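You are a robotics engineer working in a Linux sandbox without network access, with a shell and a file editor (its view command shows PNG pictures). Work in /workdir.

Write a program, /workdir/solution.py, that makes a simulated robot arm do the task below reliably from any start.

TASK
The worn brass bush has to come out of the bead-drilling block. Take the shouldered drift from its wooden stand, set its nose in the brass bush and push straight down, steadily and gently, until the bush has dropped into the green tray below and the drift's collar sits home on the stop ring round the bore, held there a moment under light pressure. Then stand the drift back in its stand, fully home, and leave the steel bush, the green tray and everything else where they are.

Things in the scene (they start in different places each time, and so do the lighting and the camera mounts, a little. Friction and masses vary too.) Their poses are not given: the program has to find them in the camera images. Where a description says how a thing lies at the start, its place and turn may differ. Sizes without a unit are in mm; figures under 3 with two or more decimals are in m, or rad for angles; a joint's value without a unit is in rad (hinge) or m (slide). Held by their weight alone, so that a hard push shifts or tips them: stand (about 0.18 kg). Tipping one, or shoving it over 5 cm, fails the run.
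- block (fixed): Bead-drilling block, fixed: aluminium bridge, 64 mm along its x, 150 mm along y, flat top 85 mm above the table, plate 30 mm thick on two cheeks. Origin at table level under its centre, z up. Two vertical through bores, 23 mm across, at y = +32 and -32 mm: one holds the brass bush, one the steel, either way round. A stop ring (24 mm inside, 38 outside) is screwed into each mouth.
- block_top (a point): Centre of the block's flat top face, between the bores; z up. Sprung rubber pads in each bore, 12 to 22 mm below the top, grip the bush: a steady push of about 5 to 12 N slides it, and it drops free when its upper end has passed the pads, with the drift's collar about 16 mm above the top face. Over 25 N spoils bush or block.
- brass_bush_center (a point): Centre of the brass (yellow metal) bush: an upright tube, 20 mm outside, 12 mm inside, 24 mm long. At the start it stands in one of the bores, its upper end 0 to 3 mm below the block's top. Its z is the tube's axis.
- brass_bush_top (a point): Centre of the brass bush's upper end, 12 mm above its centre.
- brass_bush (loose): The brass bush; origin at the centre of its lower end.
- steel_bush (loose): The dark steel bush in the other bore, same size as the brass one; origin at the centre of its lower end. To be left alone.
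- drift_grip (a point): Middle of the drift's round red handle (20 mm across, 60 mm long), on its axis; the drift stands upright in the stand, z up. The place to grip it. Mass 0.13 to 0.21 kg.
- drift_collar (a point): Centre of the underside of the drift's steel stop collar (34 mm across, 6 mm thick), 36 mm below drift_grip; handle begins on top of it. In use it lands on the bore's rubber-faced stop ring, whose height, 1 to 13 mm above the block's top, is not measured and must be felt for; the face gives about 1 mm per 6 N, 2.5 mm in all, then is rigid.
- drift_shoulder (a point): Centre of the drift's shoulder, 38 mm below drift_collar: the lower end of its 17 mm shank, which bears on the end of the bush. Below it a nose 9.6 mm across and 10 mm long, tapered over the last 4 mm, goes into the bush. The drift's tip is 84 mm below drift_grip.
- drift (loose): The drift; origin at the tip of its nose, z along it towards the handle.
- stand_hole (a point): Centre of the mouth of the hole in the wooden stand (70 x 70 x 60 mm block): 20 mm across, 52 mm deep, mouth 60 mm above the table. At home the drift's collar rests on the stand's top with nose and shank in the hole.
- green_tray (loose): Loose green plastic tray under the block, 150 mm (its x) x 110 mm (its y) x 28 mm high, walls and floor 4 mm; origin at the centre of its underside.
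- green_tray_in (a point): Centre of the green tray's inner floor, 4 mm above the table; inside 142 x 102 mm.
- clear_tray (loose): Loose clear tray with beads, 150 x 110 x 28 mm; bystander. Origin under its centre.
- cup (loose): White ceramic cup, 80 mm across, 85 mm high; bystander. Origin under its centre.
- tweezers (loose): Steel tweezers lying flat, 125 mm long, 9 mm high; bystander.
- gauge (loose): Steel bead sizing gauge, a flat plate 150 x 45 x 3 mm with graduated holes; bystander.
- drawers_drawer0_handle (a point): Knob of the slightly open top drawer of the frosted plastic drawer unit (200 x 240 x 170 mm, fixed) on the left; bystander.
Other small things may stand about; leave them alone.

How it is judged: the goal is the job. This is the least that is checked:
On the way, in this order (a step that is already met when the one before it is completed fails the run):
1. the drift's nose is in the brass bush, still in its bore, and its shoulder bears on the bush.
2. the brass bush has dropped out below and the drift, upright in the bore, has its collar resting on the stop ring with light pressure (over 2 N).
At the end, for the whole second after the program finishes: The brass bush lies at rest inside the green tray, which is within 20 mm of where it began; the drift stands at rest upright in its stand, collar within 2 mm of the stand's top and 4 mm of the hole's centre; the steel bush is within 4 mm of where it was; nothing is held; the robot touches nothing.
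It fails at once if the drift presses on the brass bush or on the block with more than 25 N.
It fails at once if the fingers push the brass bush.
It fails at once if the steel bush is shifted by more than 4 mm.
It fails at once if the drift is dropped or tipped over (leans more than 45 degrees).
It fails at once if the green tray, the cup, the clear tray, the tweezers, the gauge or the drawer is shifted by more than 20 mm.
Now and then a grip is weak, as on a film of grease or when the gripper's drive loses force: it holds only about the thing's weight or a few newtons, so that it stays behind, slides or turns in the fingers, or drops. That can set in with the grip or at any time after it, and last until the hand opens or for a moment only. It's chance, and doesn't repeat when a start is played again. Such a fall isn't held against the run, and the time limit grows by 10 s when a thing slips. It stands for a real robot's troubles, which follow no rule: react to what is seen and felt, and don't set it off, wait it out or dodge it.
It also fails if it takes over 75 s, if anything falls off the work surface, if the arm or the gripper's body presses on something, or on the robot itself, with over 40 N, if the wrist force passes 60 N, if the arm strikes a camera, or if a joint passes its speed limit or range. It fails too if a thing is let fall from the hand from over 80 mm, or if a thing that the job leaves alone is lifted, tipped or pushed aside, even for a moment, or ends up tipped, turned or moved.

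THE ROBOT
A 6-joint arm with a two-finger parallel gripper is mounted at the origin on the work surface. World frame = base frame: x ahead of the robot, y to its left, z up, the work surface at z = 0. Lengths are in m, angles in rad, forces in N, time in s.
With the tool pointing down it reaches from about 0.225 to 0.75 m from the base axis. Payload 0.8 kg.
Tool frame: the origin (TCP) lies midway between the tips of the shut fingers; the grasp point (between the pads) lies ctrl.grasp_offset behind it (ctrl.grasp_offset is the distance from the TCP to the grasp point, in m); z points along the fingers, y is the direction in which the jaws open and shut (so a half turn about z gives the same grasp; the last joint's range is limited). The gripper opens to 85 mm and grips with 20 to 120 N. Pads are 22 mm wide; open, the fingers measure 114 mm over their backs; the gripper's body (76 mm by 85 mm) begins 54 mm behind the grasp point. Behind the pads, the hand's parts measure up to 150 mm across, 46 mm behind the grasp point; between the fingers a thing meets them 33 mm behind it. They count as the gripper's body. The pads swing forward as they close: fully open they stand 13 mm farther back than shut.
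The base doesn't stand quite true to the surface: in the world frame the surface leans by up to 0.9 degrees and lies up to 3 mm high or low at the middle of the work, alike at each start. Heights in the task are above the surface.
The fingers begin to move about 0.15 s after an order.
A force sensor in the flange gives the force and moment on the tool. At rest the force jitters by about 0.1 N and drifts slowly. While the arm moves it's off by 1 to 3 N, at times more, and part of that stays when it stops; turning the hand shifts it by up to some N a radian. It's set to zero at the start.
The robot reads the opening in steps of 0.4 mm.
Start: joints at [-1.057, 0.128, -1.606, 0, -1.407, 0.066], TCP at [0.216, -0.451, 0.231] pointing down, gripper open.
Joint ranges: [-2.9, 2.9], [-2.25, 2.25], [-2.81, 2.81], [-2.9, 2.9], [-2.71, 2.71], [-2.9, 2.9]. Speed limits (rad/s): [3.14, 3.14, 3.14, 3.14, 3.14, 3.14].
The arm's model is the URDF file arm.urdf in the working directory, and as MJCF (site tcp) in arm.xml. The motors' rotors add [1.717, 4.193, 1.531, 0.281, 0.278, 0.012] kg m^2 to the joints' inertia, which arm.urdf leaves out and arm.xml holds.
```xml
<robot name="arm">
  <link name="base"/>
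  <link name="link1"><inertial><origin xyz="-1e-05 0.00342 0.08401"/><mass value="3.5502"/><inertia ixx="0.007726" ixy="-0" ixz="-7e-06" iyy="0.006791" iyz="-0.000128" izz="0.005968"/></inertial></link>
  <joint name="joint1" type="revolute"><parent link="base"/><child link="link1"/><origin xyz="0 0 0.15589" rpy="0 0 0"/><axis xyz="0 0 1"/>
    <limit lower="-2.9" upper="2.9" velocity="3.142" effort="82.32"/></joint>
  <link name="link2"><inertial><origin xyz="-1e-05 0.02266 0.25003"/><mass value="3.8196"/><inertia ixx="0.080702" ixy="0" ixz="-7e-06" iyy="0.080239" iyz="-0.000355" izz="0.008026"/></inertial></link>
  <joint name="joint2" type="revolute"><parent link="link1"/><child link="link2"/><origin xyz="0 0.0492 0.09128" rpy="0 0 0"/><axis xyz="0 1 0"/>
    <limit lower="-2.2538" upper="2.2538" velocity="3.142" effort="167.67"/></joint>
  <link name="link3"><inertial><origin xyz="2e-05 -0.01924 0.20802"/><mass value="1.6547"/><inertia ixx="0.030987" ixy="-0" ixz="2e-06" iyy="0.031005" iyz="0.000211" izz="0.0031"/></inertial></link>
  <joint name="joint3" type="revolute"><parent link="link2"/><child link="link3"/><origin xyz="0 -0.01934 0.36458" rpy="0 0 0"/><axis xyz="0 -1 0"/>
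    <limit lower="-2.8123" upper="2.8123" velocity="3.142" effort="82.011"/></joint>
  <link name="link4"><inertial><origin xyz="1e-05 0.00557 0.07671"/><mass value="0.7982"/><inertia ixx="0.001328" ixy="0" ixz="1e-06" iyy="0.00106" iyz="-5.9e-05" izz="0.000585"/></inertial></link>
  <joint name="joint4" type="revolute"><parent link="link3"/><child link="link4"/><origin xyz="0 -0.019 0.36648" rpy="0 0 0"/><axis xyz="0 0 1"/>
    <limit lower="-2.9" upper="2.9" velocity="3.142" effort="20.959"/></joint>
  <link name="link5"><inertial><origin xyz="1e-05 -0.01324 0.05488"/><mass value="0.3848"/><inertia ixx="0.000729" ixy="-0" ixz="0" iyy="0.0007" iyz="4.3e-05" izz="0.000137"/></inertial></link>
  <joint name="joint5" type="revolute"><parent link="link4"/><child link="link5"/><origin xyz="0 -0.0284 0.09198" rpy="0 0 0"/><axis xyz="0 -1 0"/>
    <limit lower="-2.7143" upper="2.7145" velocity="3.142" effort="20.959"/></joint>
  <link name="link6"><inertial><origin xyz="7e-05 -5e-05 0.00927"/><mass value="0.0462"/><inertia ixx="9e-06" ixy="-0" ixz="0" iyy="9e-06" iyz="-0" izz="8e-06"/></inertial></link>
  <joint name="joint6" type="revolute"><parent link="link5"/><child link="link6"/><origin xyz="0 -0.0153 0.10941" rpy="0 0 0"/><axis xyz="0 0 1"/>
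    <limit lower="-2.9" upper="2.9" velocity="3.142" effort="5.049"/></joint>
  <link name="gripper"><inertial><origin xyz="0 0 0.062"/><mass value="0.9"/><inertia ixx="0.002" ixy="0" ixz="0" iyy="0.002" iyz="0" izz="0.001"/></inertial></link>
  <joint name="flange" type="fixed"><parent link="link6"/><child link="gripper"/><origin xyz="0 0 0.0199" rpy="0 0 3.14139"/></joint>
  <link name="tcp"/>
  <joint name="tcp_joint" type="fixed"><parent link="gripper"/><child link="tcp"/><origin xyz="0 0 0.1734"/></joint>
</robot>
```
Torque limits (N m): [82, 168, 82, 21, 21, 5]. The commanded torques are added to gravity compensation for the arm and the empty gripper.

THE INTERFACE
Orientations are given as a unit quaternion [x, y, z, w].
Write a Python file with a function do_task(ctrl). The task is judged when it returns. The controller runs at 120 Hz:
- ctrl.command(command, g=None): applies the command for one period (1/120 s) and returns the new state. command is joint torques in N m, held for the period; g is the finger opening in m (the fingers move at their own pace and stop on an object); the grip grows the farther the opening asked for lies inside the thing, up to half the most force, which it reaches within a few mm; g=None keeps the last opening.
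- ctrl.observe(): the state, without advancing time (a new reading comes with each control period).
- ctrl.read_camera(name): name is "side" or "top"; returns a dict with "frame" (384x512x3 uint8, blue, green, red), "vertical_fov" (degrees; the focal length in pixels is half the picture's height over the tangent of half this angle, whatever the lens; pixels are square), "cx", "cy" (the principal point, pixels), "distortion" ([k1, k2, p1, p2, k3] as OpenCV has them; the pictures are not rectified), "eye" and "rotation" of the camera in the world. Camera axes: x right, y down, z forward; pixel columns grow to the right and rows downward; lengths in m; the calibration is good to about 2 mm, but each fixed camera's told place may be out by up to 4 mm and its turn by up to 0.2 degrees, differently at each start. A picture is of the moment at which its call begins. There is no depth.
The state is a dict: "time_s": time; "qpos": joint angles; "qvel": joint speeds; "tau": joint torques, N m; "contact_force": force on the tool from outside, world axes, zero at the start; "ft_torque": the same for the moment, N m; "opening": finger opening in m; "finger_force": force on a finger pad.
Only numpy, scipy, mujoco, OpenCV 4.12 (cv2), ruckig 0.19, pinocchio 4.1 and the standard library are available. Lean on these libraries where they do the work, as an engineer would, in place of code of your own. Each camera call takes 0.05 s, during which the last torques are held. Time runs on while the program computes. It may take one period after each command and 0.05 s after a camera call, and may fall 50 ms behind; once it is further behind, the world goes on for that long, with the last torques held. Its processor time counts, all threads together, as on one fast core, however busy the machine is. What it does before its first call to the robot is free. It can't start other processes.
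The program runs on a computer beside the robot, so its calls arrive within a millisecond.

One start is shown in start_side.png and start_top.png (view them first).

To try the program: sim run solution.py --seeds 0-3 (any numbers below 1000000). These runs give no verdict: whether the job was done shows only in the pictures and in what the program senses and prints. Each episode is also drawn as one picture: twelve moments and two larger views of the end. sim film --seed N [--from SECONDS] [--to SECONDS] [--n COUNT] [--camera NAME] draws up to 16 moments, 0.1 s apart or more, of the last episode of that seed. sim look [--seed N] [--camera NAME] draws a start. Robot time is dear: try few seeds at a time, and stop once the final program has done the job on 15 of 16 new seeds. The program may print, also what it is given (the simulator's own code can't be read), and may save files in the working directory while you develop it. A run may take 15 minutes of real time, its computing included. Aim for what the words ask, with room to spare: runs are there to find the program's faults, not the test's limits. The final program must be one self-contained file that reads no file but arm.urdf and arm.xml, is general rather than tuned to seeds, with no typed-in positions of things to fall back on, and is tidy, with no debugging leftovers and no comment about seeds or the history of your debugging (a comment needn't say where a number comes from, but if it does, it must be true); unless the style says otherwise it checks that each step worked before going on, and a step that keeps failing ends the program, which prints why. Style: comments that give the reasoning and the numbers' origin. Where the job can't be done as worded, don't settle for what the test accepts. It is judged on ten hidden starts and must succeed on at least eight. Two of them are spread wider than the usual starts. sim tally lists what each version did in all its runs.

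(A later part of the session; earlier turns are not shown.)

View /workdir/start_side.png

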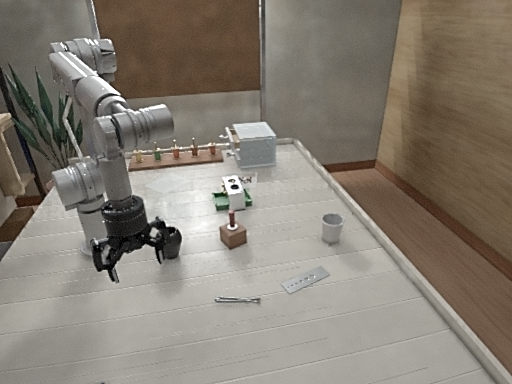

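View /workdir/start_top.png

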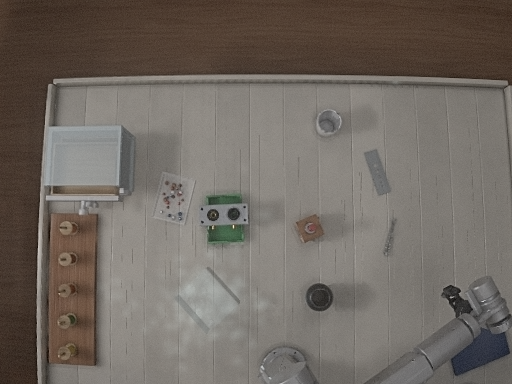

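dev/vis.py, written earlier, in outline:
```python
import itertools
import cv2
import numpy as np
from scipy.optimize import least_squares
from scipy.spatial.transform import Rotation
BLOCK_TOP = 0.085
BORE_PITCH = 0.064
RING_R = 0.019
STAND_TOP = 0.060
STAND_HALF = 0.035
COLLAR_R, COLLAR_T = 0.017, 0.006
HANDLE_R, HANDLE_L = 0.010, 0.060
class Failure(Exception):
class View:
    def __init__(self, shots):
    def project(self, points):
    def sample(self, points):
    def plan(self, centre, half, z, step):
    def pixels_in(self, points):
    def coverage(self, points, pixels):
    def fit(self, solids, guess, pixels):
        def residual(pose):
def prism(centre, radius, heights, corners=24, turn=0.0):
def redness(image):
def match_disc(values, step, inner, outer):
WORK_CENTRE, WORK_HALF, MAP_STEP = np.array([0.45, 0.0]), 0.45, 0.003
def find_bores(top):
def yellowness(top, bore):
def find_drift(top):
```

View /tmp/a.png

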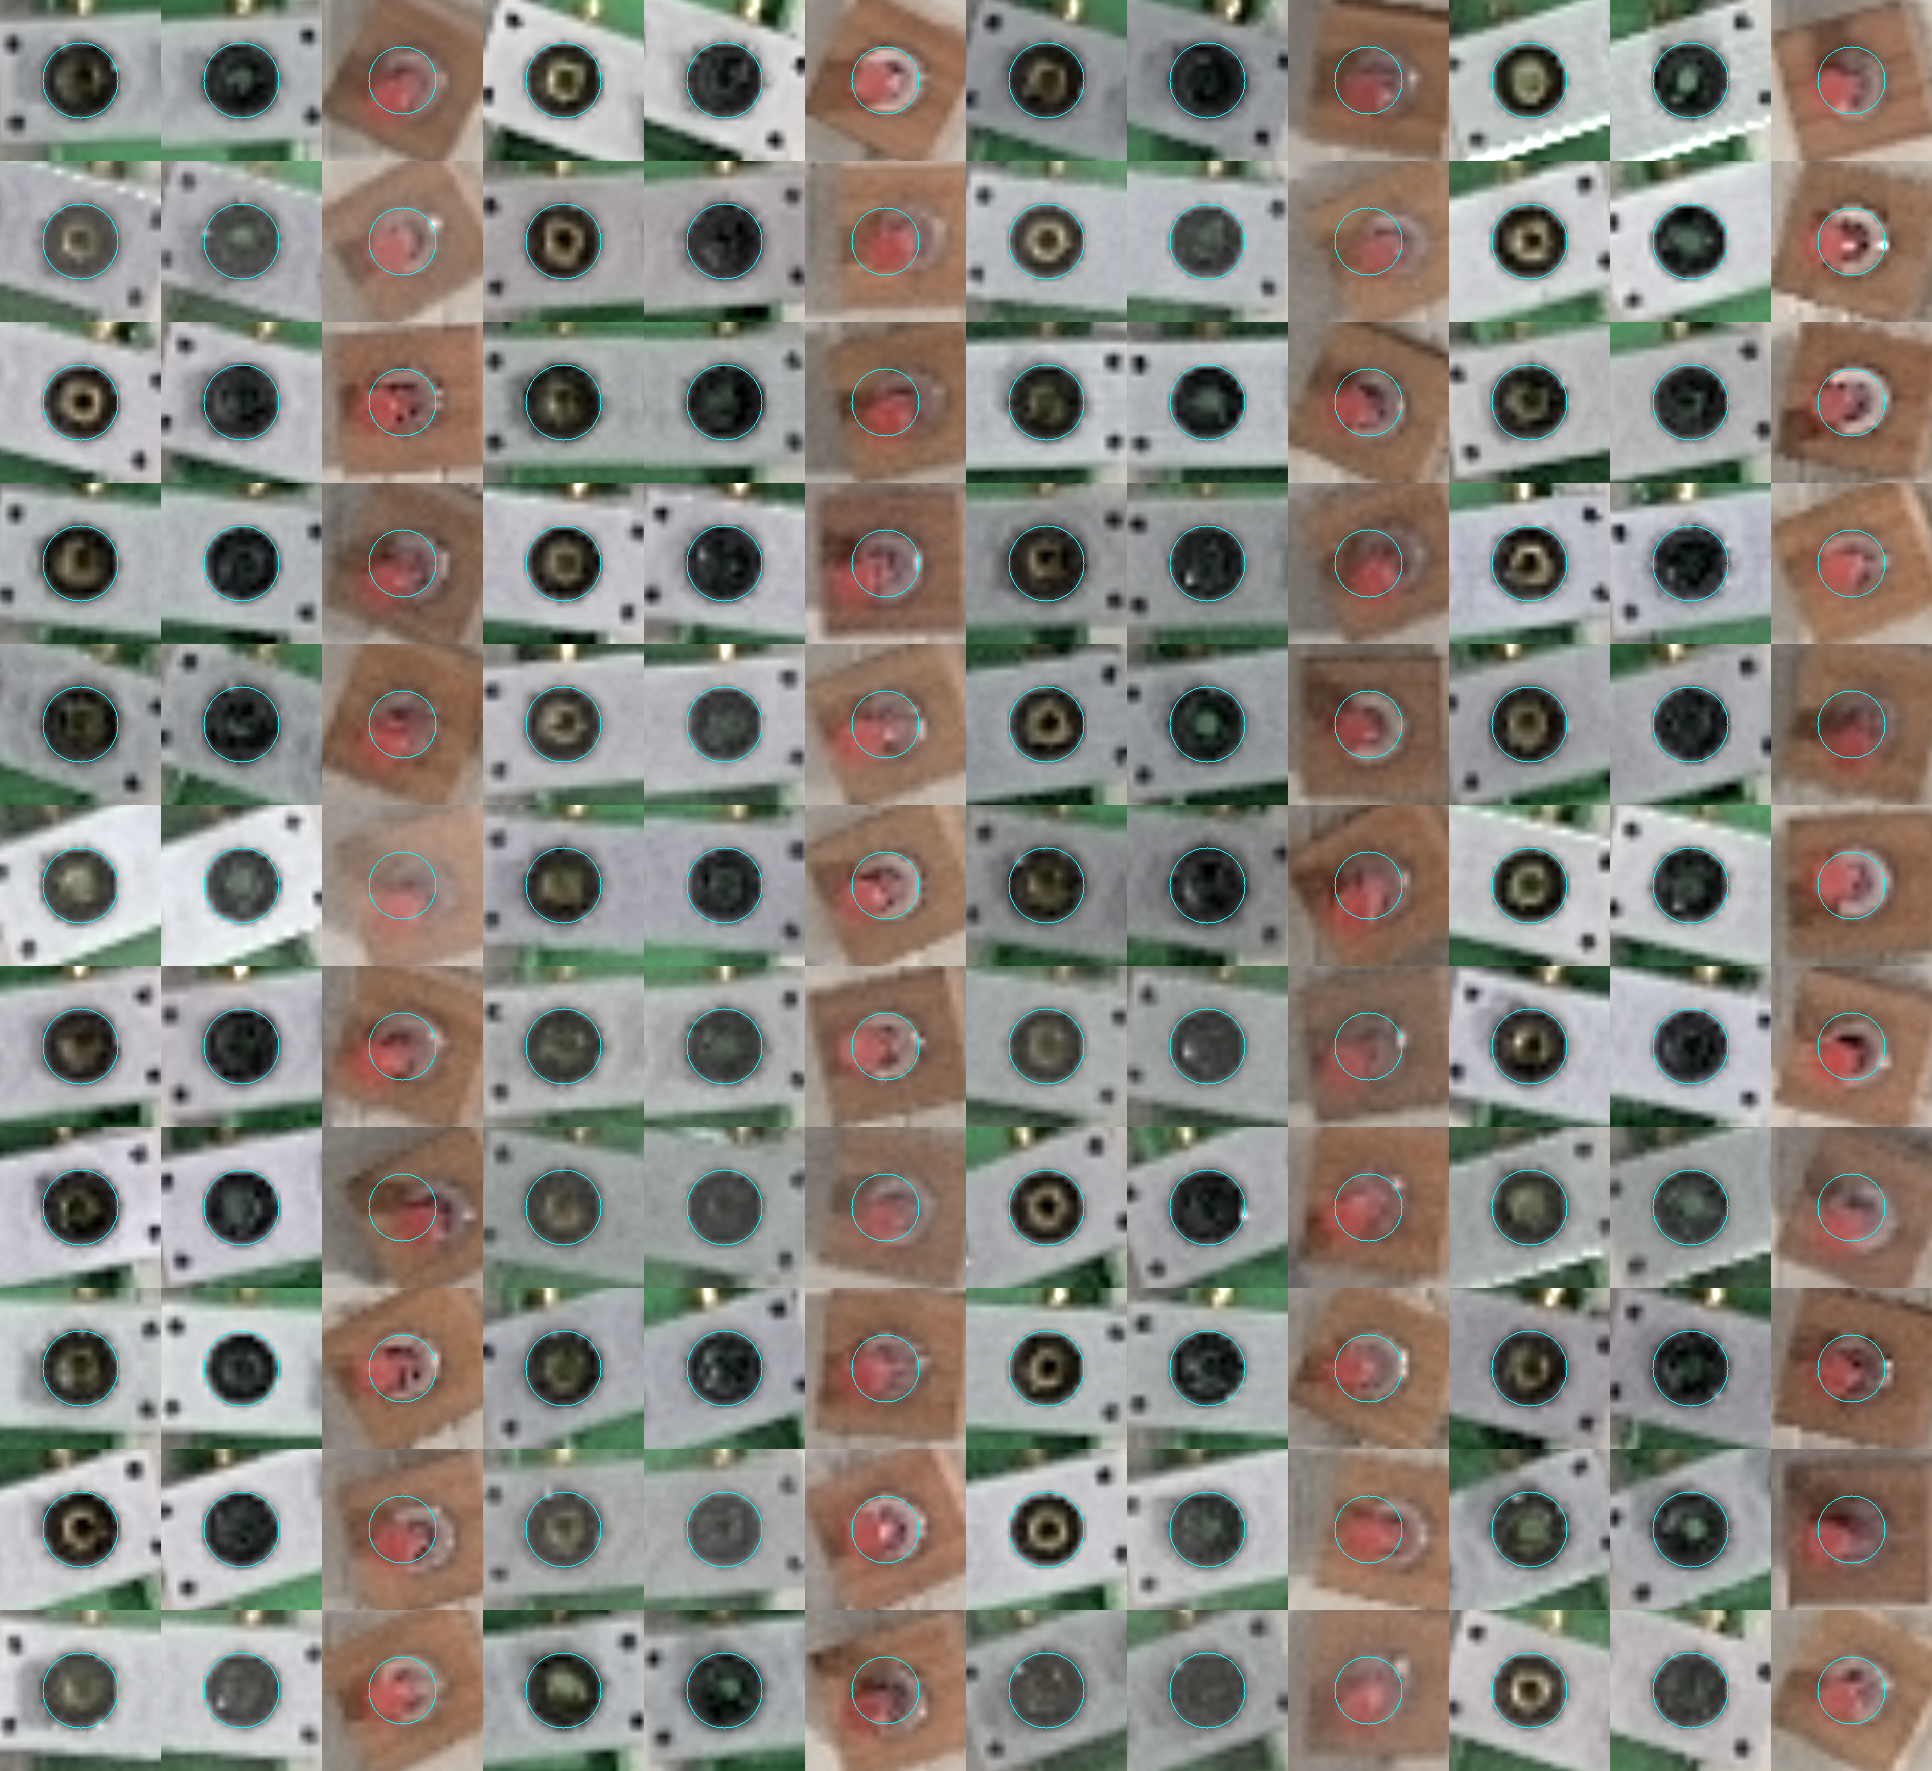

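```bash
cd /workdir; cat > dev/t2.py <<'E'
import sys,glob,pickle,time; sys.path.insert(0,'dev')
import vis
from vis import *
vis.print=lambda *a:None
caps=[pickle.load(open(f,'rb')) for f in sorted(glob.glob('dev/cap_*.pkl'))]
views=[View(c['top']) for c in caps]
for f in sorted(glob.glob('dev/looks/top_*.png')):
    s=dict(caps[2]['top'][0]); s['frame']=cv2.imread(f); views.append(View([s]))
def solids(pose):
    c,t=pose[:2],pose[2]; d=pose[3:5] if len(pose)>3 else c
    return [prism(c, STAND_HALF * 2 ** 0.5, [0, STAND_TOP], 4, t),prism(c, STAND_HALF * 2 ** 0.5, [STAND_TOP], 4, t),
      prism(d, COLLAR_R, [.06,.066]),prism(d, HANDLE_R, [.066,.126]),prism(d, HANDLE_R, [.126])]
tiles=[];res=[]
for v in views:
    d=find_drift(v); im0=v.image; px=v.pixels_in(prism(d,0.064,[STAND_TOP]))
    b,g,r=np.moveaxis(im0,-1,0); y=.299*r+.587*g+.114*b
    out=[]
    for im in (np.dstack([r-y,b-y]), np.dstack([r-y,b-y])/cv2.GaussianBlur(y,(0,0),1.0)[...,None]*100):
        v.image=im
        p,e=min([v.fit(solids,[*d,t],px) for t in (0,.52,1.04)],key=lambda f:f[1])
        p2,e2=v.fit(solids,[*p,*p[:2]],px)
        out+= [p[:2],p2[3:5]-p2[:2]]
    v.image=im0
    res.append(np.r_[out[0]-out[2],out[1],out[3]]*1e3)
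    im=np.clip(v.plan(p[:2],0.06,0.06,0.0005)[0]*1.4,0,255).astype(np.uint8); cv2.circle(im,(120,120),34,(255,255,0),1)
    for q in (prism([0,0],.035*2**.5,[0],4,p[2])[:,[1,0]]/0.0005+120): cv2.circle(im,tuple(int(x) for x in q),2,(255,255,0),-1)
    tiles.append(im)
res=np.array(res); print(res.round(1)); print(res.mean(0),res.std(0))
while len(tiles)%8: tiles.append(tiles[0]*0)
cv2.imwrite('/tmp/a.png',np.vstack([np.hstack(tiles[i:i+8]) for i in range(0,len(tiles),8)]))
E
OMP_NUM_THREADS=1 python3 dev/t2.py
```

View /tmp/a.png

```text
[[ 0.6  0.9 -0.3 -0.8  0.2 -0.3]
 [-0.2  0.9 -0.3 -0.6  0.1 -0.5]
 [ 1.3  0.7 -0.5 -1.3  1.2 -0.5]
 [ 1.3 -0.3 -1.3 -1.6 -0.3 -2.1]
 [-0.6  1.2 -0.9  0.1 -0.7  0.3]
 [ 0.   1.2 -1.   1.  -1.5  1.5]
 [ 0.2  1.3 -0.5 -0.2  0.3  0.9]
 [-0.  -0.  -2.4  1.  -1.3 -0.7]
 [ 0.1  1.6 -2.1  0.1 -1.5 -0.6]
 [ 0.6  1.2 -0.8  0.7 -0.2  0.5]
 [ 1.5  0.3 -1.2  1.   0.1  0.3]
 [-0.7  1.  -1.1 -0.4 -1.  -0.3]
 [ 0.7  0.7 -1.1  1.  -0.7  0.8]
 [ 0.7  0.3 -2.7 -1.2  0.1 -0.7]
 [ 0.3  1.3 -0.5  0.4  0.4  0.6]
 [ 0.3  0.6 -1.3 -0.8 -0.4 -0.9]
 [ 0.   0.4 -0.9  1.2  0.1 -0.2]
 [ 0.5  0.7 -1.2  3.2 -0.9  3. ]
 [ 1.2  0.2 -3.2 -0.7 -2.4 -1.3]
 [ 0.7  1.1 -1.4  0.9 -1.3  1.8]
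 [ 0.5  0.8 -3.  -0.7 -1.4 -0.2]
 [ 0.4  0.9 -0.7  0.5 -0.4 -0. ]
 [ 0.4  1.  -2.3  1.6 -2.3  2.4]
 [-1.   1.5 -1.9  1.6 -1.9  1. ]
 [ 0.3  1.1 -1.7 -0.3 -1.1 -0.4]
 [-0.1  0.7 -1.2  0.7 -0.3 -1. ]
 [ 0.5  1.1 -1.9  1.3 -0.6  0.9]
 [ 1.3  0.2 -1.7 -0.1  0.  -0.1]
 [ 0.9  1.2 -2.1  1.1 -1.8  2.2]
 [ 0.6  0.8 -1.7 -0.4 -0.9  0.2]
 [-0.7  1.2 -1.1  0.3 -0.6 -0.1]
 [ 0.9  0.7 -1.8 -0.5  0.6 -0.5]
 [-0.4  1.1 -2.1 -0.1 -1.6 -0.5]
 [ 0.   0.9 -1.6  1.7 -0.8  0.7]
 [-0.4  1.1 -0.6 -0.6 -1.1 -0.4]
 [ 0.7  0.7 -2.   0.7 -0.6  0. ]
 [ 0.6  1.2 -0.4  0.8  0.4  1.1]
 [-0.2  1.4 -0.3  1.1  0.3  0.8]
 [ 0.8  0.7 -2.   0.2 -1.3 -0.5]
 [ 1.5  1.2 -1.5 -0.2 -0.5  0.3]
 [-0.2  1.1 -2.1 -0.  -0.9 -0.6]
 [ 1.4  0.2 -1.9  0.  -0.8  0.7]
 [-0.5  1.  -0.3 -0.  -0.1  0.1]
 [ 0.   1.  -1.2 -0.2 -1.1 -0.2]]
[ 0.36613665  0.86389188 -1.40383328  0.25989171 -0.64206077  0.16812785] [0.62768412 0.41441619 0.75225296 0.92862469 0.79075094 0.97988287]
```

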